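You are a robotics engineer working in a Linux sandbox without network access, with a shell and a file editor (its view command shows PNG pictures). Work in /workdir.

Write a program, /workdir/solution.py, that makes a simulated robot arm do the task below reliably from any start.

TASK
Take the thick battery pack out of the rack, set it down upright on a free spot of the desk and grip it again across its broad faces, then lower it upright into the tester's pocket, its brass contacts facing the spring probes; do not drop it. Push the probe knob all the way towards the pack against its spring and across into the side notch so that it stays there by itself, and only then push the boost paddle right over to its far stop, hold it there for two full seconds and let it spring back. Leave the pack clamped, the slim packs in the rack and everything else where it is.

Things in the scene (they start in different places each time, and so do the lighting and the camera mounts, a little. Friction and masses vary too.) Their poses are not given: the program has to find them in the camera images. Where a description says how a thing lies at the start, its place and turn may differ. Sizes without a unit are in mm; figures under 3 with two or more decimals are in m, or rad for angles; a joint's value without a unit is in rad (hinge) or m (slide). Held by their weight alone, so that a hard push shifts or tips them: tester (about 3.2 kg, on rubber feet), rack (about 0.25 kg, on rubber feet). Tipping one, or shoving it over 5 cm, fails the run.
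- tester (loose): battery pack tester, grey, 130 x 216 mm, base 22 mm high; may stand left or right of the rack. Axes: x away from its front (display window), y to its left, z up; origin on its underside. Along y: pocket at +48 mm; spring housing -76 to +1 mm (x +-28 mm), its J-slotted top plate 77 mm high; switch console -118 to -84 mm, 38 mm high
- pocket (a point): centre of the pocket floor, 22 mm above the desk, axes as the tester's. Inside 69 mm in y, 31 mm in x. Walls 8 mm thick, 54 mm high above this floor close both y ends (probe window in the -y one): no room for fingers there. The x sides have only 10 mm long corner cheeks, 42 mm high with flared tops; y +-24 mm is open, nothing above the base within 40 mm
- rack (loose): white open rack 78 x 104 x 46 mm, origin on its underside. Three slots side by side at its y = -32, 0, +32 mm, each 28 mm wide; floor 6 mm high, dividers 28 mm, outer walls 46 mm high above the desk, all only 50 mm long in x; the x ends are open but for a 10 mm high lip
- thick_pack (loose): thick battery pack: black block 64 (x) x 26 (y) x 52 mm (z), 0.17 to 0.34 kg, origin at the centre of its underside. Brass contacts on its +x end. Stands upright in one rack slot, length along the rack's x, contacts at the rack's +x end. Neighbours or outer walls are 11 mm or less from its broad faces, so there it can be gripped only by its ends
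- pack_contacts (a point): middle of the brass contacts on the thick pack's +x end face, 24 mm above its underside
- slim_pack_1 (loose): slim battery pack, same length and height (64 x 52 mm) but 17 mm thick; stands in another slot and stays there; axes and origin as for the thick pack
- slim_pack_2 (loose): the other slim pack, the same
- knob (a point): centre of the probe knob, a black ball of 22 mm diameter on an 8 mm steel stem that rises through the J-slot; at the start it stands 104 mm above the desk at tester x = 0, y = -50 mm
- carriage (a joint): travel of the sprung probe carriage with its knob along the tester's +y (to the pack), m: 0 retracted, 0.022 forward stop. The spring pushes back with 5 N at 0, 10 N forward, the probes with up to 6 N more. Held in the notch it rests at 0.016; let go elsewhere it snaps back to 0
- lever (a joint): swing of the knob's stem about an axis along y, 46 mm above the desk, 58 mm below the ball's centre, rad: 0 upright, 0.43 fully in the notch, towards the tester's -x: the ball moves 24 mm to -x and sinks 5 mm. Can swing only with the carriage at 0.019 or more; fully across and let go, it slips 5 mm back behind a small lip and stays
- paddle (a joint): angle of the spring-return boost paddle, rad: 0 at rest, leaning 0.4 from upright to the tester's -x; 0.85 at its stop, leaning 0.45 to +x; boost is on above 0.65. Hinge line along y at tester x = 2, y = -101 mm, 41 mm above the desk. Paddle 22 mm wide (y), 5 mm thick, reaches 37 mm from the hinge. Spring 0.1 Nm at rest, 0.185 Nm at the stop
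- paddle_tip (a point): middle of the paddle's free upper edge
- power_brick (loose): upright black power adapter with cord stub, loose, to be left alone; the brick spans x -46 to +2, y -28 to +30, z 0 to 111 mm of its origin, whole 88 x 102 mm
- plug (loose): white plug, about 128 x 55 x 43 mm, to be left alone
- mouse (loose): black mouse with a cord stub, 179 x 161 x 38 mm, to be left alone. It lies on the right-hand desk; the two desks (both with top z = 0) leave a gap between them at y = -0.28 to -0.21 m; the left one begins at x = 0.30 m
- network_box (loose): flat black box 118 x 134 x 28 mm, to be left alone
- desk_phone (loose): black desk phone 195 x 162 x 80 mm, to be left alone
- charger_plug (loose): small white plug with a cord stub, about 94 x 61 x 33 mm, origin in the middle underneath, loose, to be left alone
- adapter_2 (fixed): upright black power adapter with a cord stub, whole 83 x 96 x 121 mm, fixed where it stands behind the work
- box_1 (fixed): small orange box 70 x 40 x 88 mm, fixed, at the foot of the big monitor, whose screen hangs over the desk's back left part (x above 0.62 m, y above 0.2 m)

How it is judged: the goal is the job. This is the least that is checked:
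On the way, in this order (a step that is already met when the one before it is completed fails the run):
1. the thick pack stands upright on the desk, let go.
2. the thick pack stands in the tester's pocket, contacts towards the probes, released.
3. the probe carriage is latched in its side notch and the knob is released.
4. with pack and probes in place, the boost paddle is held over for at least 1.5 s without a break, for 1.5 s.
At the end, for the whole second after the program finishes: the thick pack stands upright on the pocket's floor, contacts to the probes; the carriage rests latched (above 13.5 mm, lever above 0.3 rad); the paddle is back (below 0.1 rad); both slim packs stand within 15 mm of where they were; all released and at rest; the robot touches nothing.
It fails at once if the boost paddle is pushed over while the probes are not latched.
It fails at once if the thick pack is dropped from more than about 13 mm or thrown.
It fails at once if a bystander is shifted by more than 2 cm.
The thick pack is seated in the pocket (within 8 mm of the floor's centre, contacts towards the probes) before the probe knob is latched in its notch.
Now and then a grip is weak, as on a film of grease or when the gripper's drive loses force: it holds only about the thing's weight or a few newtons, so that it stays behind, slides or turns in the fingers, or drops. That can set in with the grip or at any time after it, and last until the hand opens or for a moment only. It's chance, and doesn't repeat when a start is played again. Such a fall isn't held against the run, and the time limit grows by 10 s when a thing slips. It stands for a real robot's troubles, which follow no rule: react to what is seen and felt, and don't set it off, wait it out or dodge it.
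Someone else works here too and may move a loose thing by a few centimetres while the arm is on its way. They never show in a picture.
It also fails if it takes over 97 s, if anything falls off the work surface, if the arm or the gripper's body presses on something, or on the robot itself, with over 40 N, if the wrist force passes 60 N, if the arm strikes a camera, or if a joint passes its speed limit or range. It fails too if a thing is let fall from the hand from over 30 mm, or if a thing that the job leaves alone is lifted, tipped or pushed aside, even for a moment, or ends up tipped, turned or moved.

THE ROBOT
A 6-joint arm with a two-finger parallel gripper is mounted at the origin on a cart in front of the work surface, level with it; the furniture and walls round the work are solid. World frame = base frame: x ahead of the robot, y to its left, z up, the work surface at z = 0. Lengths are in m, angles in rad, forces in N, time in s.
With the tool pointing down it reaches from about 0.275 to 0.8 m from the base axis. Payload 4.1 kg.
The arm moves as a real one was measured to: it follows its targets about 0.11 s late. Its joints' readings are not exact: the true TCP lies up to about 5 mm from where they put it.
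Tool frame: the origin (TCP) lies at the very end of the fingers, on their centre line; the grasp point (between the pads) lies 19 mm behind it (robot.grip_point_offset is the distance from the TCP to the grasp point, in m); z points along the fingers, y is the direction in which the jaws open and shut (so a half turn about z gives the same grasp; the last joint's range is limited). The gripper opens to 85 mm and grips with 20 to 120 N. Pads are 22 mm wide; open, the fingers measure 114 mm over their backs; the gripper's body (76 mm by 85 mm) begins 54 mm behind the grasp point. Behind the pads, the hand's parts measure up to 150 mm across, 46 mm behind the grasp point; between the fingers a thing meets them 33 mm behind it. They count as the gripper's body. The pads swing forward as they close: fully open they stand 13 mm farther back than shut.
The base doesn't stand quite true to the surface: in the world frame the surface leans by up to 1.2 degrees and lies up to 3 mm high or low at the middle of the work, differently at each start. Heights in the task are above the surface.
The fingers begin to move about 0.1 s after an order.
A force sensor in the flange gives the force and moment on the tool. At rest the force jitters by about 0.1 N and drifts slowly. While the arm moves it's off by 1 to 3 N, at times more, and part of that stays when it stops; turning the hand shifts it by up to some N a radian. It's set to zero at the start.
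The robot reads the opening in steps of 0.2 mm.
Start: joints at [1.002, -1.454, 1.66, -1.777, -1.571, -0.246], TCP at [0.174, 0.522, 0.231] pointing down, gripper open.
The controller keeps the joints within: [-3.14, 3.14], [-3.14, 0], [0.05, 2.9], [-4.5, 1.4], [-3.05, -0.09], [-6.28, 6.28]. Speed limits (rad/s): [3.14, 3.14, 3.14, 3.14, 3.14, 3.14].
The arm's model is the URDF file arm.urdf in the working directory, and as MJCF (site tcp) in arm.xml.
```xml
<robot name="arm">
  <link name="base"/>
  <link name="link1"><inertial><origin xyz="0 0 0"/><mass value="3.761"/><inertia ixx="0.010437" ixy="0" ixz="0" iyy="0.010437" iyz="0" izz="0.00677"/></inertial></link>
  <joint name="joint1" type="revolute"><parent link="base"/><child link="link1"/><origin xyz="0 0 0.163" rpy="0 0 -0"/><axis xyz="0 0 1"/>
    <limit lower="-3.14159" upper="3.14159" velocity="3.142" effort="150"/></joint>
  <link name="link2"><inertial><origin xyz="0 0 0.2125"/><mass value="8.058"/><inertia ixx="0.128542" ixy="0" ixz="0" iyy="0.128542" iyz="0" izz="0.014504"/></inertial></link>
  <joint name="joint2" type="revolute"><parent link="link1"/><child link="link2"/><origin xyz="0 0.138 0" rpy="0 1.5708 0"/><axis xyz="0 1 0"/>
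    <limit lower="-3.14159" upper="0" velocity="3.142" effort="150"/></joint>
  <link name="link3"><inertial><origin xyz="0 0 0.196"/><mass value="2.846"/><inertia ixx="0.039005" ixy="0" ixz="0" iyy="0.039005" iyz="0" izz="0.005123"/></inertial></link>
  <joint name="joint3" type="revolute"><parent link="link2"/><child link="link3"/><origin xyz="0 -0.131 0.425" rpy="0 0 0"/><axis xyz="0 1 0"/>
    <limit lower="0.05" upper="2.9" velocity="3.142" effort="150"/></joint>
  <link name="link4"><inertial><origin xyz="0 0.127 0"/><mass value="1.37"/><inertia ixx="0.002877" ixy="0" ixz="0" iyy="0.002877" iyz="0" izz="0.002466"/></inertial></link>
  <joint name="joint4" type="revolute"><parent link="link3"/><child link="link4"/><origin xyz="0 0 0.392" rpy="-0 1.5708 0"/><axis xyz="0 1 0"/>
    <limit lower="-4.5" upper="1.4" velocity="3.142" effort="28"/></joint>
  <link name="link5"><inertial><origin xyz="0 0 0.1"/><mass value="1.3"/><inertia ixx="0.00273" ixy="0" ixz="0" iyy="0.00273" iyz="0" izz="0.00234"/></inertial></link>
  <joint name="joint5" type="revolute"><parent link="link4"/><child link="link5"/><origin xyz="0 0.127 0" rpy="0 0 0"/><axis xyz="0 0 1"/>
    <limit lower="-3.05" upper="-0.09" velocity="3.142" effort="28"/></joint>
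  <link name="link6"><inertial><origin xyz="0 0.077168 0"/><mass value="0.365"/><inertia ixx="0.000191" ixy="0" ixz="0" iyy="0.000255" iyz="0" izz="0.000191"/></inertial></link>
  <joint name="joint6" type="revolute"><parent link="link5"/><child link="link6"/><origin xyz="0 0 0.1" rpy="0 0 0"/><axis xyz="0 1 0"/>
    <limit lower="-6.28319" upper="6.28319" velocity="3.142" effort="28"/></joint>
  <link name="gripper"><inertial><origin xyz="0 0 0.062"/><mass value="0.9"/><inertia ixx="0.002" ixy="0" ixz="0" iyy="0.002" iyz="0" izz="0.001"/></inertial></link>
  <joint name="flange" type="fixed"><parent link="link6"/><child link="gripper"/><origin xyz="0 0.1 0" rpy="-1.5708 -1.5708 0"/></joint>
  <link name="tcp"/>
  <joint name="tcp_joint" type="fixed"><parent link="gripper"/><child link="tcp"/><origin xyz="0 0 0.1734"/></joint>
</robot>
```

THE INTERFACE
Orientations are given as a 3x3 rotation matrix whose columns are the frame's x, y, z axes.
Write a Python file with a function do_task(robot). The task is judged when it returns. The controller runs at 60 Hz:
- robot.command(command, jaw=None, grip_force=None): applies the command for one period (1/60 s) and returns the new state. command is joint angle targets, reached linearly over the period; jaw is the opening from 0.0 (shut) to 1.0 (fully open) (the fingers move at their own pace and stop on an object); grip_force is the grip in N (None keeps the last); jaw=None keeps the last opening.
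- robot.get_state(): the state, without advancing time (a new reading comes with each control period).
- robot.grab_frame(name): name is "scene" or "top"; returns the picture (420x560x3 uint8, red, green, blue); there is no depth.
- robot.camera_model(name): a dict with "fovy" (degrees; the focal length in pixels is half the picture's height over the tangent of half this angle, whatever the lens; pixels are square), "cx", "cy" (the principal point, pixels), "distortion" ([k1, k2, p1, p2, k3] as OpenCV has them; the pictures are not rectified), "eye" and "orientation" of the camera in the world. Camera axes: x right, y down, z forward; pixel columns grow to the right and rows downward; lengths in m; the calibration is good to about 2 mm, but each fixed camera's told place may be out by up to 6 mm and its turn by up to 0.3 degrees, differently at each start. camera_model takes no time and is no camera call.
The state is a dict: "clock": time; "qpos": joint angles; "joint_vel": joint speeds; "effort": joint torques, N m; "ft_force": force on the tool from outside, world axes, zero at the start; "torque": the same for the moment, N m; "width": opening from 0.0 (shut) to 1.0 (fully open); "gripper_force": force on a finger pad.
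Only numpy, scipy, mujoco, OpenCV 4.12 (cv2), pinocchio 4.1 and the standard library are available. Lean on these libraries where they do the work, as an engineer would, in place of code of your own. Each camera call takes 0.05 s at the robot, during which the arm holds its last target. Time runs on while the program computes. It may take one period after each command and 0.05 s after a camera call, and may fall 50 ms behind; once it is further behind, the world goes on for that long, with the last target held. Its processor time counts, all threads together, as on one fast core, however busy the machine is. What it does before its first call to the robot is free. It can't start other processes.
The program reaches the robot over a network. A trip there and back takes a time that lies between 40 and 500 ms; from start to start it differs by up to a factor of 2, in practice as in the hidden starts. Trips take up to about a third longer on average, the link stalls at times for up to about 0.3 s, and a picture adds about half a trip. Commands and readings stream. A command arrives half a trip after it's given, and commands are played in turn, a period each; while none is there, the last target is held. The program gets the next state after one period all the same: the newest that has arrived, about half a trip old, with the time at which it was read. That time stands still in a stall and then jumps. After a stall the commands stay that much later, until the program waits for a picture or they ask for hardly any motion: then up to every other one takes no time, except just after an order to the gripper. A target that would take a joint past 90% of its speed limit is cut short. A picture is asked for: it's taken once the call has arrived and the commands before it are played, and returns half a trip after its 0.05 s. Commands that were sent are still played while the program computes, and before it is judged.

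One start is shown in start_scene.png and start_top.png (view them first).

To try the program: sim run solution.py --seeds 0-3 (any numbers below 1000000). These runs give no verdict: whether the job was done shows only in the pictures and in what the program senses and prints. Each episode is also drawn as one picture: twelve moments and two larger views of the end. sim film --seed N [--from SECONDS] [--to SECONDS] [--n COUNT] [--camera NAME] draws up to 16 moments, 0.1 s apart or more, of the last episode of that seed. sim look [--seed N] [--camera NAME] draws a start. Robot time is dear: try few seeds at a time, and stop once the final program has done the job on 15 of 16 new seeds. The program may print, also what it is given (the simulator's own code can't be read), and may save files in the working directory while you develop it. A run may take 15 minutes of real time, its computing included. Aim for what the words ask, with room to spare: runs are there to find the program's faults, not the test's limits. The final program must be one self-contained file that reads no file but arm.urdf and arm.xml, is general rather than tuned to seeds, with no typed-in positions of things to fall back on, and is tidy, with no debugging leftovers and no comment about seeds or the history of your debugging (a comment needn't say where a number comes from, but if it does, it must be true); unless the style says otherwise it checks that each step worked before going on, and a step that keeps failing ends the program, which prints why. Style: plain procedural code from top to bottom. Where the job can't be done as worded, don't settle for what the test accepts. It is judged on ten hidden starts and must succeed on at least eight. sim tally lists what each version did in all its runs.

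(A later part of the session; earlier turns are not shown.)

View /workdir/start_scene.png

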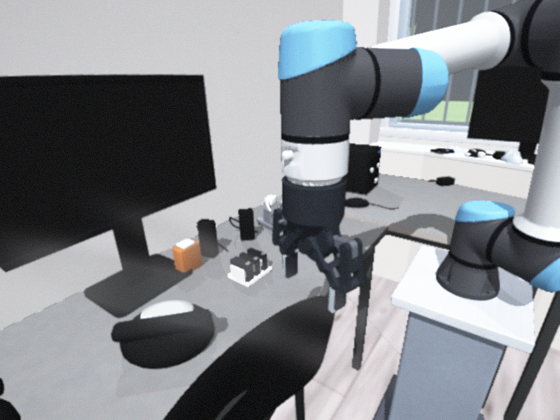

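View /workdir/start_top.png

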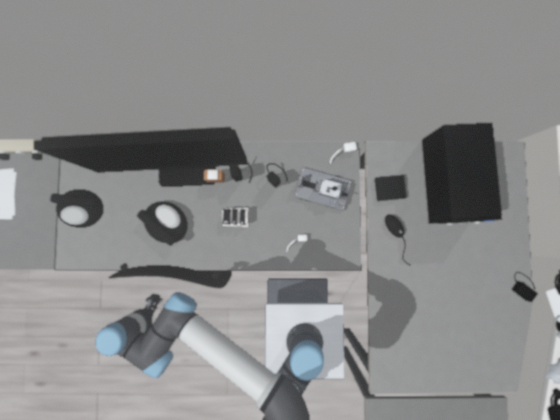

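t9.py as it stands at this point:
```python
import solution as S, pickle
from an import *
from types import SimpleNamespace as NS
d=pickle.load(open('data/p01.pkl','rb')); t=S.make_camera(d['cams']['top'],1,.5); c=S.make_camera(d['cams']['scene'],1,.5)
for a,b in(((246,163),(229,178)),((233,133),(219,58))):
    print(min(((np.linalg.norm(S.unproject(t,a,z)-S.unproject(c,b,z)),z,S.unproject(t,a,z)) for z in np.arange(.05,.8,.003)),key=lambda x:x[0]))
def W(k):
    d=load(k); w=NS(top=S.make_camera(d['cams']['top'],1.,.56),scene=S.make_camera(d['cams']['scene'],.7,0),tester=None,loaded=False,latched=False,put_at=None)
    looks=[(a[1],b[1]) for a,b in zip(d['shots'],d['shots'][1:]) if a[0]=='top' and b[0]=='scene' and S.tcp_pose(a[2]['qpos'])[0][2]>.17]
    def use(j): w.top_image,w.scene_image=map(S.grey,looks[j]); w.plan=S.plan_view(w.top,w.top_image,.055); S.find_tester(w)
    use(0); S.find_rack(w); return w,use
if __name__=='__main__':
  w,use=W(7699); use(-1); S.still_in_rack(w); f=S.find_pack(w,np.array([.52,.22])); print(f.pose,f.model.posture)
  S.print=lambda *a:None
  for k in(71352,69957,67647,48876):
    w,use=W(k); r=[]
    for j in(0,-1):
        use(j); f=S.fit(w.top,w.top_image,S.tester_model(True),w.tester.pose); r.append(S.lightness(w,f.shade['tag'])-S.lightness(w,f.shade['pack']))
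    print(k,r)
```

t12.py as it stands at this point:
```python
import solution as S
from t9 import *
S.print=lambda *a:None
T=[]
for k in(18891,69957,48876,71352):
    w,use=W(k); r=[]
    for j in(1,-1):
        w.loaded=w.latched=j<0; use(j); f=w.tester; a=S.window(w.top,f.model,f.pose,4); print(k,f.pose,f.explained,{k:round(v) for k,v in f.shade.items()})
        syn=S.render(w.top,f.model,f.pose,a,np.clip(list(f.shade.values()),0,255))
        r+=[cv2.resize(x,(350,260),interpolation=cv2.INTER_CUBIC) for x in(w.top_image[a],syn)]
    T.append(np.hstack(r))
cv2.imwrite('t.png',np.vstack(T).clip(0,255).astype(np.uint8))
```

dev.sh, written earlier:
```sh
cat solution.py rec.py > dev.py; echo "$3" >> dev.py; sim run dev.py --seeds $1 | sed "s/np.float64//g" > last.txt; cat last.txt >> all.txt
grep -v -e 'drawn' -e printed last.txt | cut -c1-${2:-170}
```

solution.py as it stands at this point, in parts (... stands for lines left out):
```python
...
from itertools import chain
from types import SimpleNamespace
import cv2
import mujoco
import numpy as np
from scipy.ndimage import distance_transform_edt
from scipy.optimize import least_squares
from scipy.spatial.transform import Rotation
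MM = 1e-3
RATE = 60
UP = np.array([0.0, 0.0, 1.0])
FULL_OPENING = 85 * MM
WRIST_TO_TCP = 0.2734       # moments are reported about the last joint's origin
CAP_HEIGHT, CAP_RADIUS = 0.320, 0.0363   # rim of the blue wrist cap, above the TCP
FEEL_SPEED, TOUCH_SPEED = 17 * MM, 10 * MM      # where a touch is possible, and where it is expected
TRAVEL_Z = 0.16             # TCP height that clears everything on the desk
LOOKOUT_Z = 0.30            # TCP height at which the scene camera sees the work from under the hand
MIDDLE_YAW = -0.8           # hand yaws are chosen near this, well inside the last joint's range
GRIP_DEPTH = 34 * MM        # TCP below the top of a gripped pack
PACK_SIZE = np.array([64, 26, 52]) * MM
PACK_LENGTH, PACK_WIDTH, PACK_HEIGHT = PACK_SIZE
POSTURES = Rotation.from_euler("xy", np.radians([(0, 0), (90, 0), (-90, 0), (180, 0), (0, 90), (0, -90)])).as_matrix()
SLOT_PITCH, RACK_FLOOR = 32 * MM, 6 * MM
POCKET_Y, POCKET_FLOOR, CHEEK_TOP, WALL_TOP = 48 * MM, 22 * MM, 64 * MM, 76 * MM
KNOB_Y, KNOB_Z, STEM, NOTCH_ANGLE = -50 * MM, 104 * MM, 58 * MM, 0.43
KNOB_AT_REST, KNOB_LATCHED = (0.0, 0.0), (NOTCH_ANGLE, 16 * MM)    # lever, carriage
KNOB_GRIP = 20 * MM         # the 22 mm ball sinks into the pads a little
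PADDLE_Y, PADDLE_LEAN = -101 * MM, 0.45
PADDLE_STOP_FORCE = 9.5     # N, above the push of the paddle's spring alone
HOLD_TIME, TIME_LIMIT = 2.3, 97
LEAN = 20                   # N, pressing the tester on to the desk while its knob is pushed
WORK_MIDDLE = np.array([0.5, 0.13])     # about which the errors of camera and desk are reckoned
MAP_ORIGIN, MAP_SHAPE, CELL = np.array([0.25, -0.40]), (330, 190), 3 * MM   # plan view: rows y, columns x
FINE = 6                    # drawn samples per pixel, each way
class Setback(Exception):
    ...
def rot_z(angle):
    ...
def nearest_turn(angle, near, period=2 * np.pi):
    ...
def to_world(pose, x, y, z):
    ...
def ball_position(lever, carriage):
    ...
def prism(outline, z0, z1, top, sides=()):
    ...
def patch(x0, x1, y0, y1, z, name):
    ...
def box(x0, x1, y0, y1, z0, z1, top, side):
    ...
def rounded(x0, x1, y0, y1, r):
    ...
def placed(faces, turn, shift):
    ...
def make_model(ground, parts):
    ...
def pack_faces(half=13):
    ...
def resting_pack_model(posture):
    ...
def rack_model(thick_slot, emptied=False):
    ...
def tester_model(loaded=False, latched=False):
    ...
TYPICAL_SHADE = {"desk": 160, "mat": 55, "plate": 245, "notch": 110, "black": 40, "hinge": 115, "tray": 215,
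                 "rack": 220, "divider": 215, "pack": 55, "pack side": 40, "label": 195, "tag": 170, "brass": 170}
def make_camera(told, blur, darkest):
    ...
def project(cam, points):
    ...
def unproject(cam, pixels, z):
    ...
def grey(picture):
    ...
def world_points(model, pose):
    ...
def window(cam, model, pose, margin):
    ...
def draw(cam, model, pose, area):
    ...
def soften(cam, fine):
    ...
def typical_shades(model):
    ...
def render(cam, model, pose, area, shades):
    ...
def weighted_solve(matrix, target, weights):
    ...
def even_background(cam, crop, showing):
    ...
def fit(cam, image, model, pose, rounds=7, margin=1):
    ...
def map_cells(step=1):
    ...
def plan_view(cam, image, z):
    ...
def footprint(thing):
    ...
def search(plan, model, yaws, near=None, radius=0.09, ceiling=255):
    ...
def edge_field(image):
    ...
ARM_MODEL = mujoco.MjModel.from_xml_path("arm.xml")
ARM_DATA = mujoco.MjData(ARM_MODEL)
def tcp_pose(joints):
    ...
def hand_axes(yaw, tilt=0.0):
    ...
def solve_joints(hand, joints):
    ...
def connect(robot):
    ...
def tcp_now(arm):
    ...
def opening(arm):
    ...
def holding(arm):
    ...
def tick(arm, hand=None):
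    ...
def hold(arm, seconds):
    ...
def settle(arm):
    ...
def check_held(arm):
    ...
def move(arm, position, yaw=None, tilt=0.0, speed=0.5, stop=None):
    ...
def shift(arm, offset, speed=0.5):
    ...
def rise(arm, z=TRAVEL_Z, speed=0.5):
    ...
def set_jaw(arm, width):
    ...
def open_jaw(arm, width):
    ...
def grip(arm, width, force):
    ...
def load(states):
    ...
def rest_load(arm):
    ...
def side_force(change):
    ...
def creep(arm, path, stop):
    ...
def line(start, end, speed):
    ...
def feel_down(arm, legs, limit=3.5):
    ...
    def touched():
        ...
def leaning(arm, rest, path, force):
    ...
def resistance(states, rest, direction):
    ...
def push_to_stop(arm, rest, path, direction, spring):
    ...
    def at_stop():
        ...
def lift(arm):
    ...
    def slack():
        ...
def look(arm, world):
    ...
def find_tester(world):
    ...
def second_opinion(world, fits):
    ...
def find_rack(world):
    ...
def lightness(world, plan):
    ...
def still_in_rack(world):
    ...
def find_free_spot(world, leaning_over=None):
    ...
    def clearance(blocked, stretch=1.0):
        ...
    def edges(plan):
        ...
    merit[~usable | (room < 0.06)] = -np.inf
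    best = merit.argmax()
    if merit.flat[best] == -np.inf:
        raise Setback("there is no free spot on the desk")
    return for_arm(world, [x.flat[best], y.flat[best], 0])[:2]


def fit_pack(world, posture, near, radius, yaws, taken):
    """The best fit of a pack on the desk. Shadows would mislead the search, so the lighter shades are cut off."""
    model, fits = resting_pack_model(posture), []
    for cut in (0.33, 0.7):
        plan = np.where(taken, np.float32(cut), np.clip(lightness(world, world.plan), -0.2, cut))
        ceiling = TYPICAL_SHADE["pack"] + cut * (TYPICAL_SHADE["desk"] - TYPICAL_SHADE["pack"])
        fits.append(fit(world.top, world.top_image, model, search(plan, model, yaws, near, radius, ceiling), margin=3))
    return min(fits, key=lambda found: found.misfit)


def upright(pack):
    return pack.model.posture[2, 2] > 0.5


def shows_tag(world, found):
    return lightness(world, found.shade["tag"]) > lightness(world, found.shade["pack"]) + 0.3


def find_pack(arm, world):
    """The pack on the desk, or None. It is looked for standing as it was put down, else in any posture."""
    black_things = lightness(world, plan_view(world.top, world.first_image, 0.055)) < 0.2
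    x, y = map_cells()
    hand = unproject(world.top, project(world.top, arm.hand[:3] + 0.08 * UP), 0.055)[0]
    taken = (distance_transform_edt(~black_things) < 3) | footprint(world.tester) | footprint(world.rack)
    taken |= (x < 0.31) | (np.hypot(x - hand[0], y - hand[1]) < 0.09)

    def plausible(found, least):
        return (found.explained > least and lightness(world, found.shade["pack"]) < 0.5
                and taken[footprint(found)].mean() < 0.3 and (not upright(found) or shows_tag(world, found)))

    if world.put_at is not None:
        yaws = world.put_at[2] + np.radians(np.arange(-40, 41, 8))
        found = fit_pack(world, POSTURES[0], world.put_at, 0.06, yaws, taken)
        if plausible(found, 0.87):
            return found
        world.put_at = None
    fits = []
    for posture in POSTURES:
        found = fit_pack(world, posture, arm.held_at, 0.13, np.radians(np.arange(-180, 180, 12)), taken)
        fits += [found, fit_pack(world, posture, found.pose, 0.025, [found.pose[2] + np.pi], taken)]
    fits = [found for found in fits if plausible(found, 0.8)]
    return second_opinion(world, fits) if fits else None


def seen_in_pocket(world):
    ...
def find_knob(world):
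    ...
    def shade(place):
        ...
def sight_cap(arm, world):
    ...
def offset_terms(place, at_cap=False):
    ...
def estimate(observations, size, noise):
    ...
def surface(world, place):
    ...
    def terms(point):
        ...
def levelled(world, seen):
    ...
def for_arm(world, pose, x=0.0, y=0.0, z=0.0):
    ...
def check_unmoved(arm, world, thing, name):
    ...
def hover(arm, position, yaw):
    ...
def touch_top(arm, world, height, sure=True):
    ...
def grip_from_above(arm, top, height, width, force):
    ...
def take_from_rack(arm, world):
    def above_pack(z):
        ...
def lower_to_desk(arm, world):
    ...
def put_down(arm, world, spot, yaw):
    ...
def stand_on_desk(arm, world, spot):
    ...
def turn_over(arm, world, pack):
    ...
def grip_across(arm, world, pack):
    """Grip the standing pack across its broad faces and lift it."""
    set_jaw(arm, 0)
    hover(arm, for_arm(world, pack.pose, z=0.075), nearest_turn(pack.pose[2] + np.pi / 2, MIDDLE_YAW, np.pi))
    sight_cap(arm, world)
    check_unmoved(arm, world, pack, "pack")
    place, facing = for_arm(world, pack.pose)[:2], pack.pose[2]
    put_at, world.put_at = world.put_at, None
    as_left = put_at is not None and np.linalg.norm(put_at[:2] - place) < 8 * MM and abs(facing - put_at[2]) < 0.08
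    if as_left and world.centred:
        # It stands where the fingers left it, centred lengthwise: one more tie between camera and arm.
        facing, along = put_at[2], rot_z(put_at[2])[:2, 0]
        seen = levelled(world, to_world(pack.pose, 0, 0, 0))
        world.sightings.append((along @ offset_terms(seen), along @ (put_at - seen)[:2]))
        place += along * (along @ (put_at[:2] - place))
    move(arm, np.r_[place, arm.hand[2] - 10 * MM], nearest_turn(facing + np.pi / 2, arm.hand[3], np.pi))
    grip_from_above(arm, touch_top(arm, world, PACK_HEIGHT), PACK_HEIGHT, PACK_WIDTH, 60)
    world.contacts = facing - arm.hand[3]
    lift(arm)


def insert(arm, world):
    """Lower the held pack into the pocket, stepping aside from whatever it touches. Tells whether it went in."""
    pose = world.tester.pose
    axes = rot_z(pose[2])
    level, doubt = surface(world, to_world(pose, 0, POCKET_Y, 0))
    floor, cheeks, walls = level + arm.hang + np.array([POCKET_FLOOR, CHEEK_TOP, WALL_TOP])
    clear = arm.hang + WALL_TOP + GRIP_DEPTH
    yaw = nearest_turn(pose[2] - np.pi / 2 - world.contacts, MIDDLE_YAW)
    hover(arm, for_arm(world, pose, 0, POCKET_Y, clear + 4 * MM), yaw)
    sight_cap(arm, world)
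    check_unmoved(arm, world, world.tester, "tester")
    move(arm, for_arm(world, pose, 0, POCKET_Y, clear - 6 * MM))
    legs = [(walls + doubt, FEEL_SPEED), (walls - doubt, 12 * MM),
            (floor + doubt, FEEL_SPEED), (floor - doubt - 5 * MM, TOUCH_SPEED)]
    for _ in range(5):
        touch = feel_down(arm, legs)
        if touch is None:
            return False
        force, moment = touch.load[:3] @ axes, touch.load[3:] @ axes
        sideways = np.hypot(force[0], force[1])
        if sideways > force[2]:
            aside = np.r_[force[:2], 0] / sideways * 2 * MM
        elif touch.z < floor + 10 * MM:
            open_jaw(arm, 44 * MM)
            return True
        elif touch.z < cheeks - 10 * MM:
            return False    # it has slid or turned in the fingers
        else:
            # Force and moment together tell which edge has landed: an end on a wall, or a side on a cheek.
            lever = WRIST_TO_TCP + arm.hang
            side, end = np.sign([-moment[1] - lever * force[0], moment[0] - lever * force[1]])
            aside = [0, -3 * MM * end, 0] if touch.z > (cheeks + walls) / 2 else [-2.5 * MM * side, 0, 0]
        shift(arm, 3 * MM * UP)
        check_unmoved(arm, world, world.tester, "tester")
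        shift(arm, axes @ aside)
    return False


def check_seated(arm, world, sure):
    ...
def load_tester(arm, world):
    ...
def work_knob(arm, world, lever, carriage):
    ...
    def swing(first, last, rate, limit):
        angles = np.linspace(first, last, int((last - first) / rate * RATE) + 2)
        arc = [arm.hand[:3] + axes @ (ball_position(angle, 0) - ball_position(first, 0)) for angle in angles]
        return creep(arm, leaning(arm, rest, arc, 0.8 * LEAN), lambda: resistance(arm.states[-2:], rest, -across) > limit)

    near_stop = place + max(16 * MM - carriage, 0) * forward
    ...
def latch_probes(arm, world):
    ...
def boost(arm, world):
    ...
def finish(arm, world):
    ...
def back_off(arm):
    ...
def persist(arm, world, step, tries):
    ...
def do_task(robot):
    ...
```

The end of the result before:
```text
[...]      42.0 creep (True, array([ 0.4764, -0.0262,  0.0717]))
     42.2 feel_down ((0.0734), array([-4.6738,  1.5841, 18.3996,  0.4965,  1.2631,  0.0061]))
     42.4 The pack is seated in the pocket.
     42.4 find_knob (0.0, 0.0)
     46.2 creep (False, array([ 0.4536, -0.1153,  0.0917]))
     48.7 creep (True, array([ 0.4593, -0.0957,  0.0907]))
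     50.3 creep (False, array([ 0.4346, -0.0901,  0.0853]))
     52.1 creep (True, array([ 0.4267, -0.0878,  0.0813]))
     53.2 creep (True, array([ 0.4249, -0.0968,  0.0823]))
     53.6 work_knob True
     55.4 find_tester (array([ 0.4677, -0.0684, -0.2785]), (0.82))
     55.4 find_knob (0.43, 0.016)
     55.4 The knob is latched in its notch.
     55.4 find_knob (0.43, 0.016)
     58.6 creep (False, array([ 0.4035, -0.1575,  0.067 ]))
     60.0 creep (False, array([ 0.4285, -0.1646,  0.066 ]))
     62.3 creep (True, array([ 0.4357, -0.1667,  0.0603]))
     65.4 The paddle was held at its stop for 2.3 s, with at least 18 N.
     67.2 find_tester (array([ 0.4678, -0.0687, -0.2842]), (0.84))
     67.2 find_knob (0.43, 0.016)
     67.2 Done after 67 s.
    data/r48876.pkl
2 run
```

```bash
cd /workdir && grep -n -B3 -A3 "FORCED" all.txt | cut -c1-140 | head -70; ls *.png | head -40; awk 'length>120{print FILENAME": "FNR": "length}' solution.py; tail -3 last.txt; grep drawn last.txt
```

```text
198-     16.3 pack error [ 0.0013 -0.002 ] 0.002494932921415005
199-     18.4 unmoved? pack 0.92 [0 0]
200-     20.2 touch 0.0572 [-5.2733 -2.1695 16.7584 -0.7761  1.4574 -0.0017]
201:     24.2 FORCED DROP
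202-     24.6 Setback in load_tester: it slipped out of the fingers.
203-     26.6 tester [ 0.523   0.038  -0.3073] 0.8 0.6
204-     26.7 in rack? [0.4026 0.371  0.0209] [(0.6), (0.93)]
--
233-     18.5 pack error [-0.0015  0.0009] -0.0016381754598786546
234-     21.1 unmoved? pack 0.94 [0 0]
235-     22.7 touch 0.0531 [-4.3257 -0.1346 15.902  -0.0031  1.1786 -0.0005]
236:     26.8 FORCED DROP
237-     28.2 Setback in load_tester: it slipped out of the fingers.
238-     29.8 tester [ 0.4605  0.3761 -0.1495] 0.89 0.56
239-     29.9 in rack? [ 0.6329 -0.0929 -0.0255] [(0.68), (0.96)]
--
354-     18.3 pack error [-0.0015  0.0006] -0.003870037858347164
355-     20.9 unmoved? pack 0.94 [0 0]
356-     22.5 touch 0.0531 [-4.656  -0.0163 16.6898 -0.0042  1.2264  0.0023]
357:     26.6 FORCED DROP
358-     28.0 Setback in load_tester: it slipped out of the fingers.
359-     29.5 tester [ 0.4605  0.3761 -0.1491] 0.93 0.52
360-     29.6 in rack? [ 0.633  -0.0928 -0.0244] [(0.67), (0.97)]
--
400-      3.7 cap [ 0.0041 -0.0031]
401-      3.9 unmoved? rack 0.85 [0 0]
402-      5.6 touch 0.0655 [-3.8111 -1.8862 14.665  -0.4924  1.0011 -0.0038]
403:     10.7 FORCED DROP
404-     11.4 Setback in load_tester: it slipped out of the fingers.
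405-     13.4 tester [ 0.4888 -0.1004 -0.0832] 0.87 0.67
406-     13.5 in rack? [ 0.4734  0.3625 -0.3011] [(0.61), (0.96)]
--
476-      4.4 cap [-0.0013 -0.0032]
477-      4.5 unmoved? rack 0.55 [0 0]
478-      7.0 touch 0.0581 [-3.8474  1.6933 13.3819  0.5504  1.0944  0.0079]
479:     12.0 FORCED DROP
480-     12.7 Setback in load_tester: it slipped out of the fingers.
481-     14.5 tester [ 0.4529  0.2072 -0.198 ] 0.89 0.66
482-     14.5 in rack? [ 0.5663 -0.1625  0.0043] [(0.36), (0.96)]
start_scene.png
start_top.png
t.png
t0.png
t1.png
solution.py: 1049: 122
seed 2 drawn, picture: /workdir/pics/film_52_2.png
seed 16 drawn, picture: /workdir/pics/film_52_16.png
2 run
seed 2 drawn, picture: /workdir/pics/film_52_2.png
seed 16 drawn, picture: /workdir/pics/film_52_16.png
```

View /workdir/pics/film_52_16.png

```bash
cd /workdir && python - <<'EOF'
s=open('solution.py').read()
a='''        return creep(arm, leaning(arm, rest, arc, 0.8 * LEAN), lambda: resistance(arm.states[-2:], rest, -across) > limit)
'''
b='''        return creep(arm, leaning(arm, rest, arc, 0.8 * LEAN),
                     lambda: resistance(arm.states[-2:], rest, -across) > limit)
'''
assert a in s
open('solution.py','w').write(s.replace(a,b))
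EOF
sh dev.sh 6-7 170 "DROP=(1,2.3,0.3,12)" | grep -v -e "feel_down None" -e creep
```

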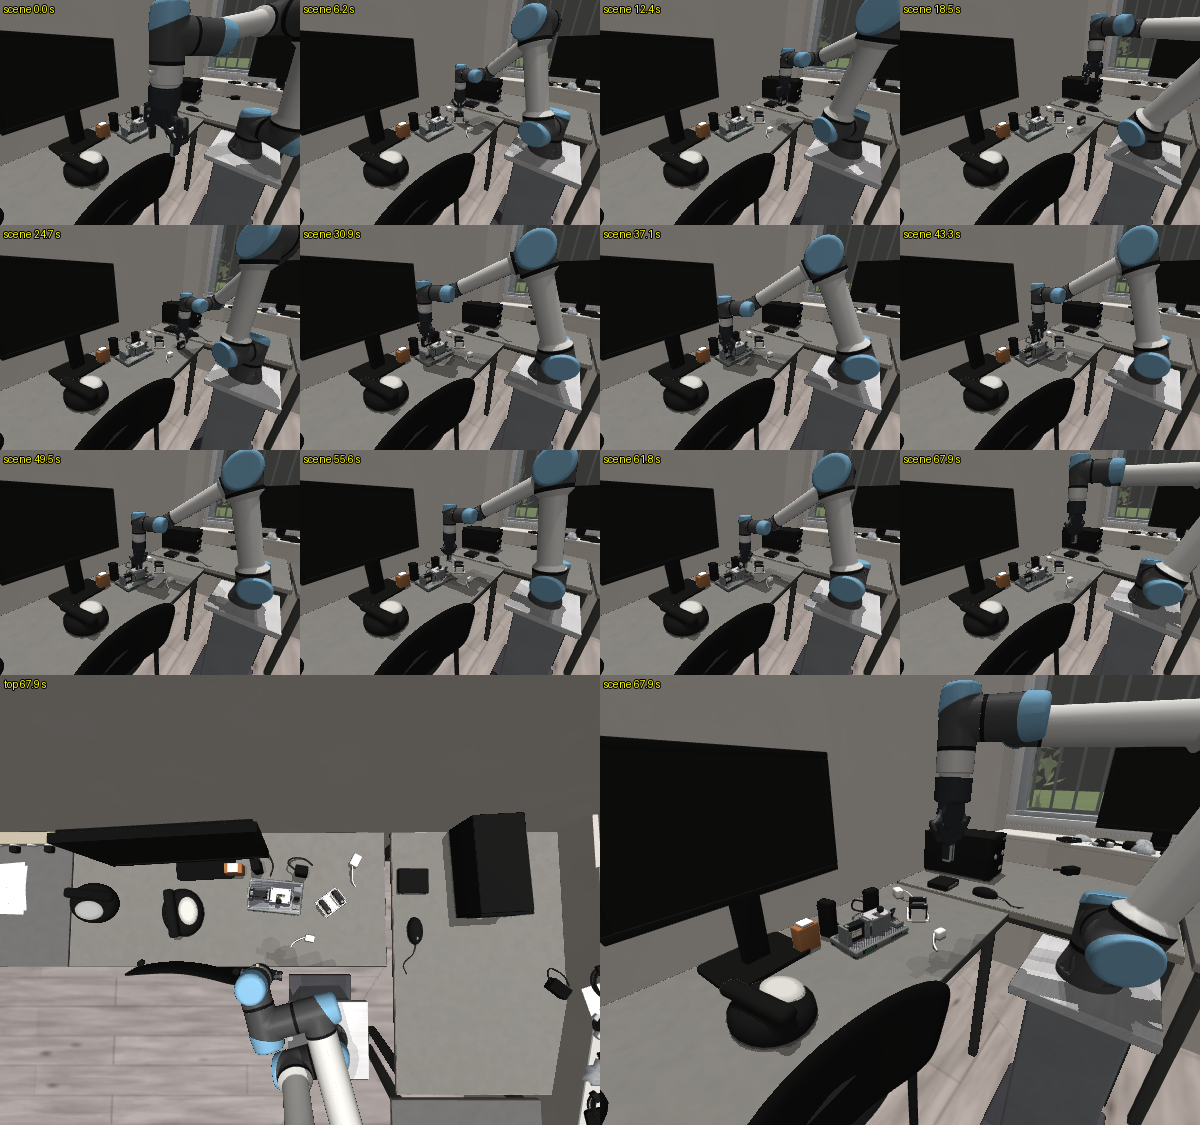

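```text
seed 6: ran (84.46 s, 1.33 s of it while the program computed)
  peaks (forces smoothed over 0.04 s; joint_speed as a share of its limit): {'wrist_N': 28.11, 'joint_speed': 0.69}
      1.7 find_tester (array([ 0.4847, -0.0973, -0.0831]), (0.86))
      2.0 still_in_rack (True, array([ 0.4694,  0.3654, -0.3033]), 1, (0.97))
      2.0 find_free_spot [0.511 0.101]
      5.6 feel_down ((0.0656), array([-3.649 , -1.7101, 14.7291, -0.4895,  0.9997,  0.0005]))
     10.8 FORCED DROP
     11.2 Setback in load_tester at 11 s: it slipped out of the fingers.
     13.4 find_tester (array([ 0.4847, -0.0973, -0.0826]), (0.87))
     13.5 still_in_rack (False, array([ 0.4694,  0.3656, -0.3006]), 1, (0.96))
     13.9 find_pack (array([ 0.4857,  0.142 , -1.7415]), (0.99), array([0., 1., 0.]))
     13.9 find_free_spot [0.5207 0.1429]
     18.5 feel_down ((0.0315), array([-5.5007, -0.6598, 24.2354, -0.0989,  1.5308,  0.0018]))
     27.7 feel_down ((0.009), array([-4.0666, -0.7515, 21.2042,  0.0791,  1.7825,  0.0419]))
     33.5 feel_down ((0.0255), array([-3.3445,  0.4259, 16.9521, -3.099 ,  0.3376, -0.6236]))
     35.1 Setback in load_tester at 35 s: the pack had fallen over.
     36.8 find_tester (array([ 0.4847, -0.0973, -0.083 ]), (0.87))
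     36.9 still_in_rack (False, array([ 0.4694,  0.3656, -0.3007]), 1, (0.96))
     37.2 find_pack (array([0.52  , 0.1452, 0.2852]), (0.97), array([0., 0., 1.]))
     41.2 feel_down ((0.0572), array([-4.0337, -0.358 , 17.724 , -0.1188,  1.1427,  0.0027]))
     53.6 feel_down ((0.0453), array([-5.4451,  3.1754, 22.748 ,  0.3994,  1.8104, -0.1276]))
     56.3 feel_down ((0.079), array([-4.8285,  1.9495, 19.041 ,  0.5099,  1.2297,  0.0062]))
     56.5 The pack is seated in the pocket.
     56.5 find_knob (0.0, 0.0)
     69.0 work_knob True
     71.0 find_tester (array([ 0.4851, -0.0975, -0.0849]), (0.86))
     71.0 find_knob (0.43, 0.016)
     71.0 The knob is latched in its notch.
     71.0 find_knob (0.43, 0.016)
     81.0 The paddle was held at its stop for 2.3 s, with at least 18 N.
     83.0 find_tester (array([ 0.4846, -0.0974, -0.0799]), (0.86))
     83.0 find_knob (0.43, 0.016)
     83.0 Done after 83 s.
    data/r83467.pkl
seed 7: ran (62.63 s, 1.02 s of it while the program computed)
  peaks (forces smoothed over 0.04 s; joint_speed as a share of its limit): {'wrist_N': 29.9, 'joint_speed': 0.68}
      1.7 find_tester (array([ 0.4542,  0.2104, -0.1985]), (0.89))
      1.9 still_in_rack (True, array([ 0.5674, -0.1602,  0.0162]), 0, (0.93))
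      1.9 find_free_spot [ 0.424 -0.079]
      7.0 feel_down ((0.0581), array([-3.8941,  1.8991, 13.5903,  0.5585,  1.0996,  0.0074]))
     12.0 FORCED DROP
     12.4 Setback in load_tester at 12 s: it slipped out of the fingers.
     14.4 find_tester (array([ 0.4542,  0.2104, -0.1987]), (0.89))
     14.5 still_in_rack (False, array([ 0.5676, -0.1592,  0.0037]), 0, (0.96))
     15.0 find_pack (array([ 0.4259, -0.1034,  4.2974]), (0.98), array([0., 0., 1.]))
     19.5 feel_down ((0.0503), array([-3.3761,  2.3737, 21.2779,  0.8006,  0.9773,  0.0049]))
     29.8 feel_down ((0.0832), array([-5.4035, -1.56  , 17.181 , -0.4394,  1.2073, -0.0091]))
     33.6 feel_down ((0.0455), array([-3.6408, -1.5463, 15.542 , -0.4103,  1.0004, -0.0189]))
     36.0 feel_down ((0.0795), array([-4.7836, -2.7114, 15.7003, -0.6495,  1.158 ,  0.0085]))
     36.2 The pack is seated in the pocket.
     36.2 find_knob (0.0, 0.0)
     47.9 work_knob True
     49.6 find_tester (array([ 0.4541,  0.21  , -0.1939]), (0.82))
     49.6 find_knob (0.43, 0.016)
     49.6 The knob is latched in its notch.
     49.6 find_knob (0.43, 0.016)
     59.4 The paddle was held at its stop for 2.3 s, with at least 18 N.
     61.2 find_tester (array([ 0.4542,  0.21  , -0.1922]), (0.8))
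     61.2 find_knob (0.43, 0.016)
     61.2 Done after 61 s.
    data/r18891.pkl
2 run
```

```bash
cd /workdir && sim run solution.py --seeds 100-103 | tee -a final.txt
```

```text
seed 100: ran (65.94 s, 0.31 s of it while the program computed)
  peaks (forces smoothed over 0.04 s; joint_speed as a share of its limit): {'wrist_N': 28.86, 'joint_speed': 0.68}
  printed:
    The pack is seated in the pocket.
    The knob is latched in its notch.
    The paddle was held at its stop for 2.3 s, with at least 17 N.
    Done after 65 s.
seed 101: ran (67.59 s, 0.34 s of it while the program computed)
  peaks (forces smoothed over 0.04 s; joint_speed as a share of its limit): {'wrist_N': 28.52, 'joint_speed': 0.68}
  printed:
    The pack is seated in the pocket.
    The knob is latched in its notch.
    The paddle was held at its stop for 2.3 s, with at least 19 N.
    Done after 66 s.
seed 102: ran (94.57 s, 0.62 s of it while the program computed)
  peaks (forces smoothed over 0.04 s; joint_speed as a share of its limit): {'wrist_N': 29.73, 'joint_speed': 0.68}; upsets: ['tester was moved 26 mm at 11.7 s']
  printed:
    Setback in load_tester at 43 s: the pack did not go into the pocket.
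    The pack is seated in the pocket.
    The knob is latched in its notch.
    The paddle was held at its stop for 2.3 s, with at least 18 N.
    Done after 93 s.
seed 103: ran (72.38 s, 0.39 s of it while the program computed)
  peaks (forces smoothed over 0.04 s; joint_speed as a share of its limit): {'wrist_N': 28.68, 'joint_speed': 0.68}; upsets: ['tester was moved 18 mm at 28.9 s']
  printed:
    Setback in load_tester at 30 s: the tester has been moved.
    The pack is seated in the pocket.
    The knob is latched in its notch.
    The paddle was held at its stop for 2.3 s, with at least 19 N.
    Done after 71 s.
seed 100 drawn, picture: /workdir/pics/film_58_100.png
seed 101 drawn, picture: /workdir/pics/film_58_101.png
seed 102 drawn, picture: /workdir/pics/film_58_102.png
seed 103 drawn, picture: /workdir/pics/film_58_103.png
4 run
```

```bash
cd /workdir && sh dev.sh 102 170 "STOP_AT=62" | grep -v -e "feel_down None"
```

View /workdir/pics/film_58_102.png

```text
seed 102: ran (63.4 s, 0.46 s of it while the program computed)
  peaks (forces smoothed over 0.04 s; joint_speed as a share of its limit): {'wrist_N': 35.41, 'joint_speed': 0.68}; upsets: ['tester was moved 26 mm at 11.6 s']
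      1.6 find_tester (array([ 0.4773,  0.004 , -0.1451]), (0.85))
      1.9 still_in_rack (True, array([0.5435, 0.3702, 0.3313]), 1, (0.79))
      1.9 find_free_spot [0.514 0.203]
      5.4 creep (True, array([0.5302, 0.3936, 0.0612]))
      5.7 feel_down ((0.0629), array([-4.7878, -2.3392, 11.9133, -0.5719,  1.2751,  0.0081]))
      7.7 creep (False, array([0.5302, 0.3936, 0.0469]))
     14.6 creep (True, array([0.514 , 0.203 , 0.0189]))
     14.9 feel_down ((0.0204), array([-3.2705, -1.622 , 15.0978, -0.0191,  0.9873,  0.0878]))
     17.2 find_tester (array([ 0.4531,  0.0121, -0.1448]), (0.81))
     17.3 still_in_rack (False, array([0.5441, 0.3715, 0.3235]), 1, (0.9))
     17.3 find_pack (array([ 0.514 ,  0.1991, -1.8547]), (0.91), array([0., 0., 1.]))
     21.2 creep (True, array([0.5101, 0.1925, 0.0518]))
     21.5 feel_down ((0.0535), array([-6.3193, -1.8443, 17.3293, -0.569 ,  1.5859,  0.0087]))
     23.2 creep (False, array([0.5101, 0.1925, 0.0455]))
     29.6 creep (True, array([0.4556, 0.0537, 0.0918]))
     29.8 feel_down ((0.0936), array([-5.6863, -1.5927, 18.5854,  0.2029,  1.637 ,  0.2014]))
     31.0 creep (True, array([0.4551, 0.0508, 0.0916]))
     31.3 feel_down ((0.0935), array([-6.066 , -1.9147, 19.2268,  0.2374,  1.647 ,  0.2212]))
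     32.4 creep (True, array([0.4547, 0.0478, 0.0916]))
     32.7 feel_down ((0.0934), array([-5.4925, -1.6922, 17.9548,  0.2399,  1.5476,  0.2178]))
     33.9 creep (True, array([0.4543, 0.0448, 0.0915]))
     34.2 feel_down ((0.0934), array([-4.5812, -1.771 , 15.0222,  0.1638,  1.3196,  0.1962]))
     38.9 creep (True, array([0.4538, 0.0419, 0.0381]))
     39.2 feel_down ((0.0396), array([-17.4595,   1.928 ,  31.2833,   0.594 ,   4.5761,  -0.07  ]))
     42.0 creep (True, array([0.4538, 0.0419, 0.0717]))
     42.3 feel_down ((0.0734), array([-7.3726,  0.9169, 20.402 ,  0.3159,  1.9908,  0.0019]))
     42.5 The pack is seated in the pocket.
     42.5 find_knob (0.0, 0.0)
     46.3 creep (False, array([ 0.4445, -0.0407,  0.0915]))
     49.5 creep (True, array([ 0.4479, -0.0176,  0.0903]))
     51.0 creep (False, array([ 0.4227, -0.0155,  0.085 ]))
     52.7 creep (True, array([ 0.4155, -0.0144,  0.0817]))
     53.8 creep (True, array([ 0.415 , -0.0237,  0.0827]))
     54.2 work_knob True
     55.9 find_tester (array([ 0.4525,  0.0119, -0.1397]), (0.88))
     55.9 find_knob (0.43, 0.016)
     55.9 The knob is latched in its notch.
     55.9 find_knob (0.43, 0.016)
     59.1 creep (False, array([ 0.3998, -0.0891,  0.0668]))
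     60.5 creep (False, array([ 0.4255, -0.0928,  0.0658]))
    data/r91094.pkl
1 run
```

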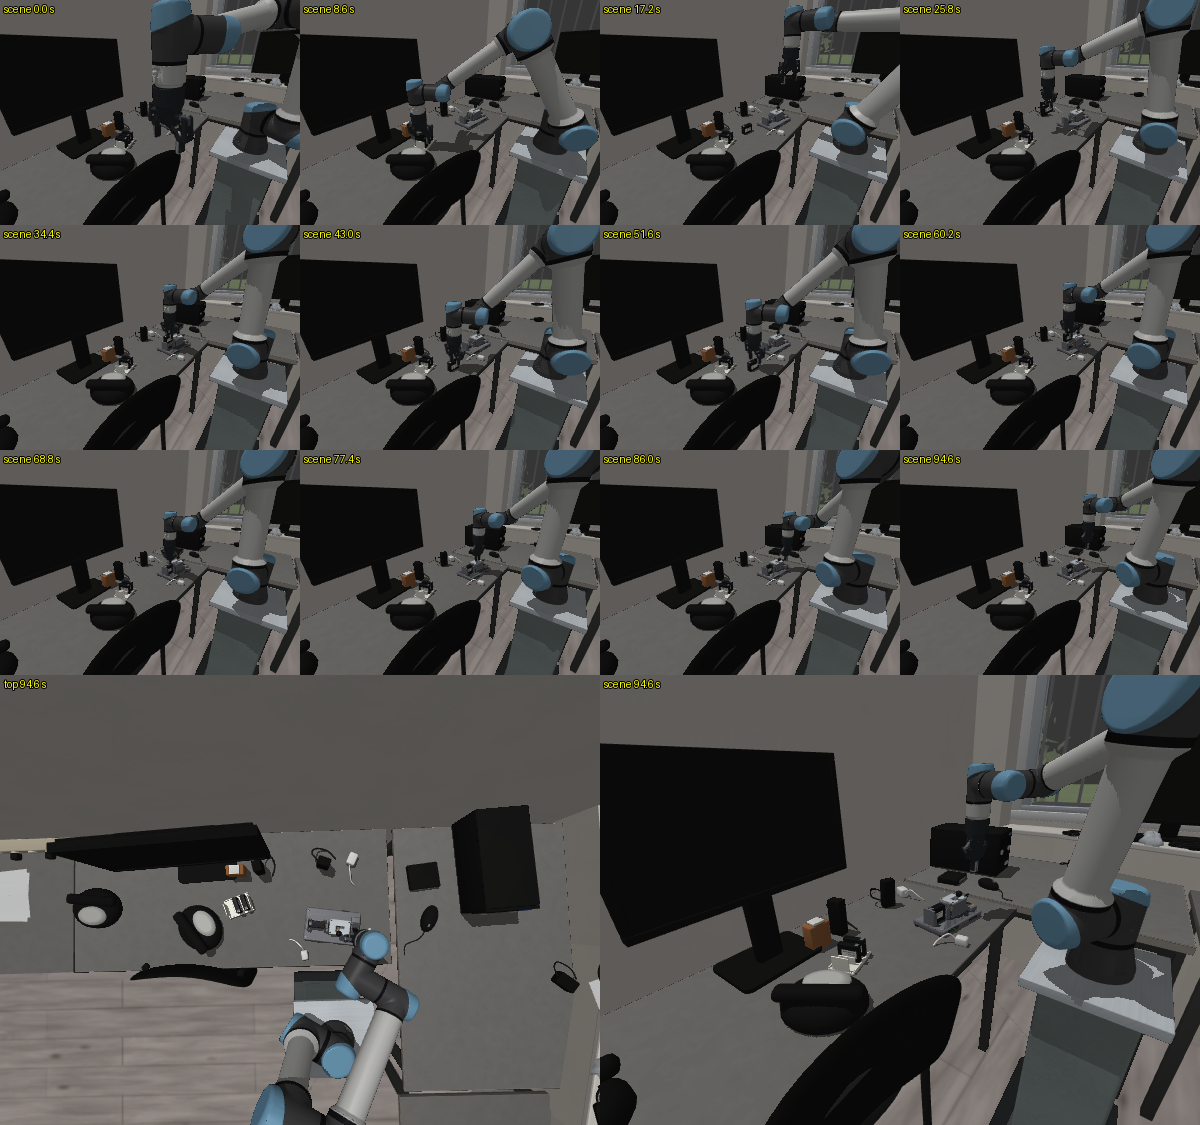

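```bash
cd /workdir && cat > t11.py <<'EOF'
from t9 import *
w,use=W(91094); use(1); S.still_in_rack(w)
w.put_at=np.array([.514,.203,-1.771]); arm=NS(hand=np.array([.31,.1,.3]),held_at=np.array([.514,.203,.02]))
f=S.find_pack(arm,w); print(f.pose,f.explained,f.misfit,f.shade)
m=S.resting_pack_model(S.POSTURES[0])
outs=[]
for p0 in ([.514,.199,-1.85],[.518,.2096,-1.771],[.518,.205,-1.771],[.518,.213,-1.771]):
    g=S.fit(w.top,w.top_image,m,p0,margin=3); print(g.pose,round(g.explained,3),round(g.misfit,3),{k:round(v) for k,v in g.shade.items()})
area=S.window(w.top,m,f.pose,12)
def big(a): return cv2.resize(np.uint8(np.clip(a*1.6,0,255)),None,fx=12,fy=12,interpolation=cv2.INTER_NEAREST)
ims=[big(w.top_image[area])]
for pose in (f.pose,[.518,.2096,-1.771]):
    im=big(w.top_image[area]); d=cv2.resize(S.draw(w.top,m,np.array(pose),area),None,fx=2,fy=2,interpolation=cv2.INTER_NEAREST)
    im[cv2.morphologyEx(d,cv2.MORPH_GRADIENT,np.ones((2,2)))>0]=255; ims.append(im)
cv2.imwrite('t.png',np.hstack(ims))
EOF
python t11.py
```

View /workdir/t.png

```text
(np.float64(0.009658249346102753), np.float64(0.19400000000000012), array([[0.6902, 0.223 , 0.194 ]]))
(np.float64(0.0177004753975347), np.float64(0.5210000000000005), array([[0.7162, 0.2245, 0.521 ]]))
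[ 0.514   0.1991 -1.8589] 0.9077009562610057 0.5473808688976621 {'desk': np.float64(159.70257412546522), 'brass': np.float64(164.25096046522108), 'label': np.float64(180.3082049891862), 'pack': np.float64(89.23036389874528), 'pack side': np.float64(84.57912673398701), 'tag': np.float64(110.74239956691447)}
[ 0.5137  0.1978 -1.8613] 0.92 0.53 {'desk': 160, 'brass': 173, 'label': 180, 'pack': 90, 'pack side': 107, 'tag': 104}
[ 0.5181  0.2083 -1.8666] 0.93 0.548 {'desk': 159, 'brass': 151, 'label': 181, 'pack': 89, 'pack side': 37, 'tag': 175}
[ 0.5176  0.2073 -1.8707] 0.92 0.582 {'desk': 159, 'brass': 150, 'label': 181, 'pack': 89, 'pack side': 41, 'tag': 166}
[ 0.5181  0.2084 -1.8639] 0.93 0.554 {'desk': 159, 'brass': 152, 'label': 181, 'pack': 89, 'pack side': 34, 'tag': 178}
```

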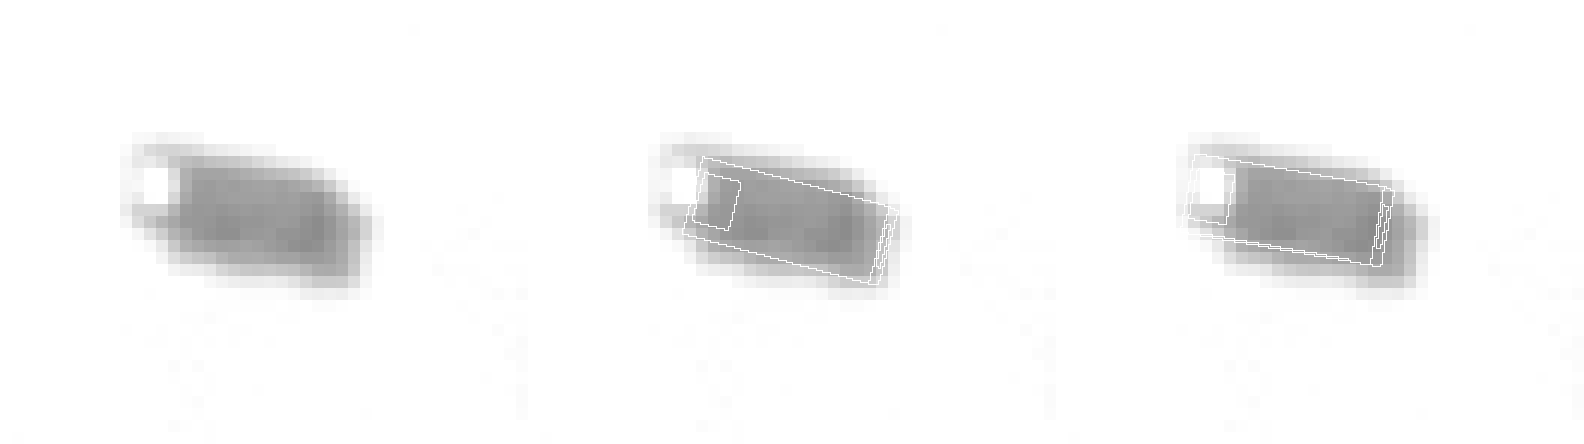

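```bash
cd /workdir && python - <<'EOF'
s=open('solution.py').read()
def rep(a,b):
    global s
    assert s.count(a)==1,(s.count(a),a)
    s=s.replace(a,b)
i=s.index("def fit_pack"); j=s.index("def find_pack")
s=s[:i]+'''def upright(pack):
    return pack.model.posture[2, 2] > 0.5


def shows_tag(world, found):
    return lightness(world, found.shade["tag"]) > lightness(world, found.shade["pack"]) + 0.55


def fit_pack(world, posture, near, radius, yaws, taken):
    """The best fit of a pack on the desk. Shadows would mislead the search, so the lighter shades are cut off."""
    model, fits = resting_pack_model(posture), []
    for cut in (0.33, 0.7):
        plan = np.where(taken, np.float32(cut), np.clip(lightness(world, world.plan), -0.2, cut))
        ceiling = TYPICAL_SHADE["pack"] + cut * (TYPICAL_SHADE["desk"] - TYPICAL_SHADE["pack"])
        fits.append(fit(world.top, world.top_image, model, search(plan, model, yaws, near, radius, ceiling), margin=3))
    best = min(fits, key=lambda found: found.misfit)
    if upright(best):
        # The tag is about as light as the desk, so a fit may have stopped short of it.
        farther = np.r_[to_world(best.pose, -10 * MM, 0, 0)[:2], best.pose[2]]
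        fits.append(fit(world.top, world.top_image, model, farther, margin=3))
        best = min(fits, key=lambda found: (not shows_tag(world, found), found.misfit))
    return best


'''+s[j:]
rep('''    as_left = put_at is not None and np.linalg.norm(put_at[:2] - place) < 8 * MM and abs(facing - put_at[2]) < 0.08
    if as_left and world.centred:
        # It stands where the fingers left it, centred lengthwise: one more tie between camera and arm.
        facing, along = put_at[2], rot_z(put_at[2])[:2, 0]
        seen = levelled(world, to_world(pack.pose, 0, 0, 0))
        world.sightings.append((along @ offset_terms(seen), along @ (put_at - seen)[:2]))
        place += along * (along @ (put_at[:2] - place))
''','''    as_left = put_at is not None and np.linalg.norm(put_at[:2] - place) < 11 * MM and abs(facing - put_at[2]) < 0.2
    if as_left and world.centred:
        # It stands where the fingers left it, centred lengthwise: one more tie between camera and arm.
        facing, along = put_at[2], rot_z(put_at[2])[:2, 0]
        error, seen = along @ (put_at[:2] - place), levelled(world, to_world(pack.pose, 0, 0, 0))
        if abs(error) < 5 * MM:
            world.sightings.append((along @ offset_terms(seen), along @ (put_at - seen)[:2]))
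        place += error * along
''')
rep("    for _ in range(5):\n        touch = feel_down(arm, legs)","    for _ in range(8):\n        touch = feel_down(arm, legs)")
open('solution.py','w').write(s)
EOF
cat > t12.py <<'EOF'
from t9 import *
import glob
for k in (91094,20610,83342,48876,71352,69957,67647,33861,22042,7699,43397,83467,18891):
  try:
    w,use=W(k); d=load(k); L=d['log']
    i=next(i for i,l in enumerate(L) if l[3]['gripper_force']>30 and l[3]['width']>.6)
    j=next(j for j in range(i,len(L)) if L[j][1]>0.5)
    p,R=fk(L[j][0]); yaw=np.arctan2(R[1,1],R[0,1])
    use(1); S.still_in_rack(w)
    w.put_at=np.r_[p[:2],S.nearest_turn(yaw,w.tester.pose[2]-np.pi/2,np.pi)]; pa=w.put_at
    f=S.find_pack(NS(hand=np.array([.31,.1,.3]),held_at=p),w)
    tag=lambda f:round(float(S.lightness(w,f.shade['tag'])-S.lightness(w,f.shade['pack'])),2)
    r=[]
    for jj in(0,-1):
        use(jj); r.append(tag(S.fit(w.top,w.top_image,S.tester_model(True),w.tester.pose)))
    print(k,round(p[2],3),w.put_at is not None,(f.pose-pa).round(4),f.model.posture[2,2].round(),round(f.explained,2),tag(f),'pocket empty/full',r)
  except Exception as e: print(k,repr(e))
EOF
python t12.py
```

```text
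(np.float64(0.009658249346102753), np.float64(0.19400000000000012), array([[0.6902, 0.223 , 0.194 ]]))
(np.float64(0.0177004753975347), np.float64(0.5210000000000005), array([[0.7162, 0.2245, 0.521 ]]))
91094 0.02 True [ 0.004   0.0052 -0.1019] 1.0 0.93 1.41 pocket empty/full [-0.3, 1.38]
20610 0.024 True [-0.0036 -0.0031  0.0284] 1.0 0.96 1.24 pocket empty/full [0.85, 1.09]
83342 0.024 True [0.0014 0.0111 0.0368] 1.0 0.96 1.05 pocket empty/full [0.42, 1.2]
48876 0.021 True [ 0.004   0.0027 -0.0029] 1.0 0.99 1.35 pocket empty/full [-0.39, 1.37]
71352 0.02 True [ 0.0054 -0.0013 -0.0039] 1.0 0.98 1.17 pocket empty/full [0.22, 1.06]
69957 0.018 True [ 0.0002 -0.0031  0.0164] 1.0 0.96 2.06 pocket empty/full [0.49, 2.02]
67647 0.02 True [-0.0074  0.0115  0.0307] 1.0 0.95 1.0 pocket empty/full [0.86, 1.3]
33861 0.025 True [-0.0002 -0.0039  0.0046] 1.0 0.97 0.9 pocket empty/full [1.33, 1.06]
22042 0.024 True [-0.0039  0.0037  0.0094] 1.0 0.99 0.99 pocket empty/full [0.14, 0.93]
7699 0.023 True [-0.0024  0.0027 -0.0038] 1.0 0.94 1.05 pocket empty/full [0.73, 1.18]
43397 0.02 True [0.0079 0.0181 0.0027] 1.0 0.9 1.51 pocket empty/full [-0.15, 1.4]
83467 0.16 False [-0.0215  0.002  -0.1666] 0.0 0.99 1.29 pocket empty/full [-0.11, 1.05]
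18891 0.16 True [-0.0163 -0.0136 -0.4465] 1.0 0.98 1.21 pocket empty/full [0.57, 1.2]
```

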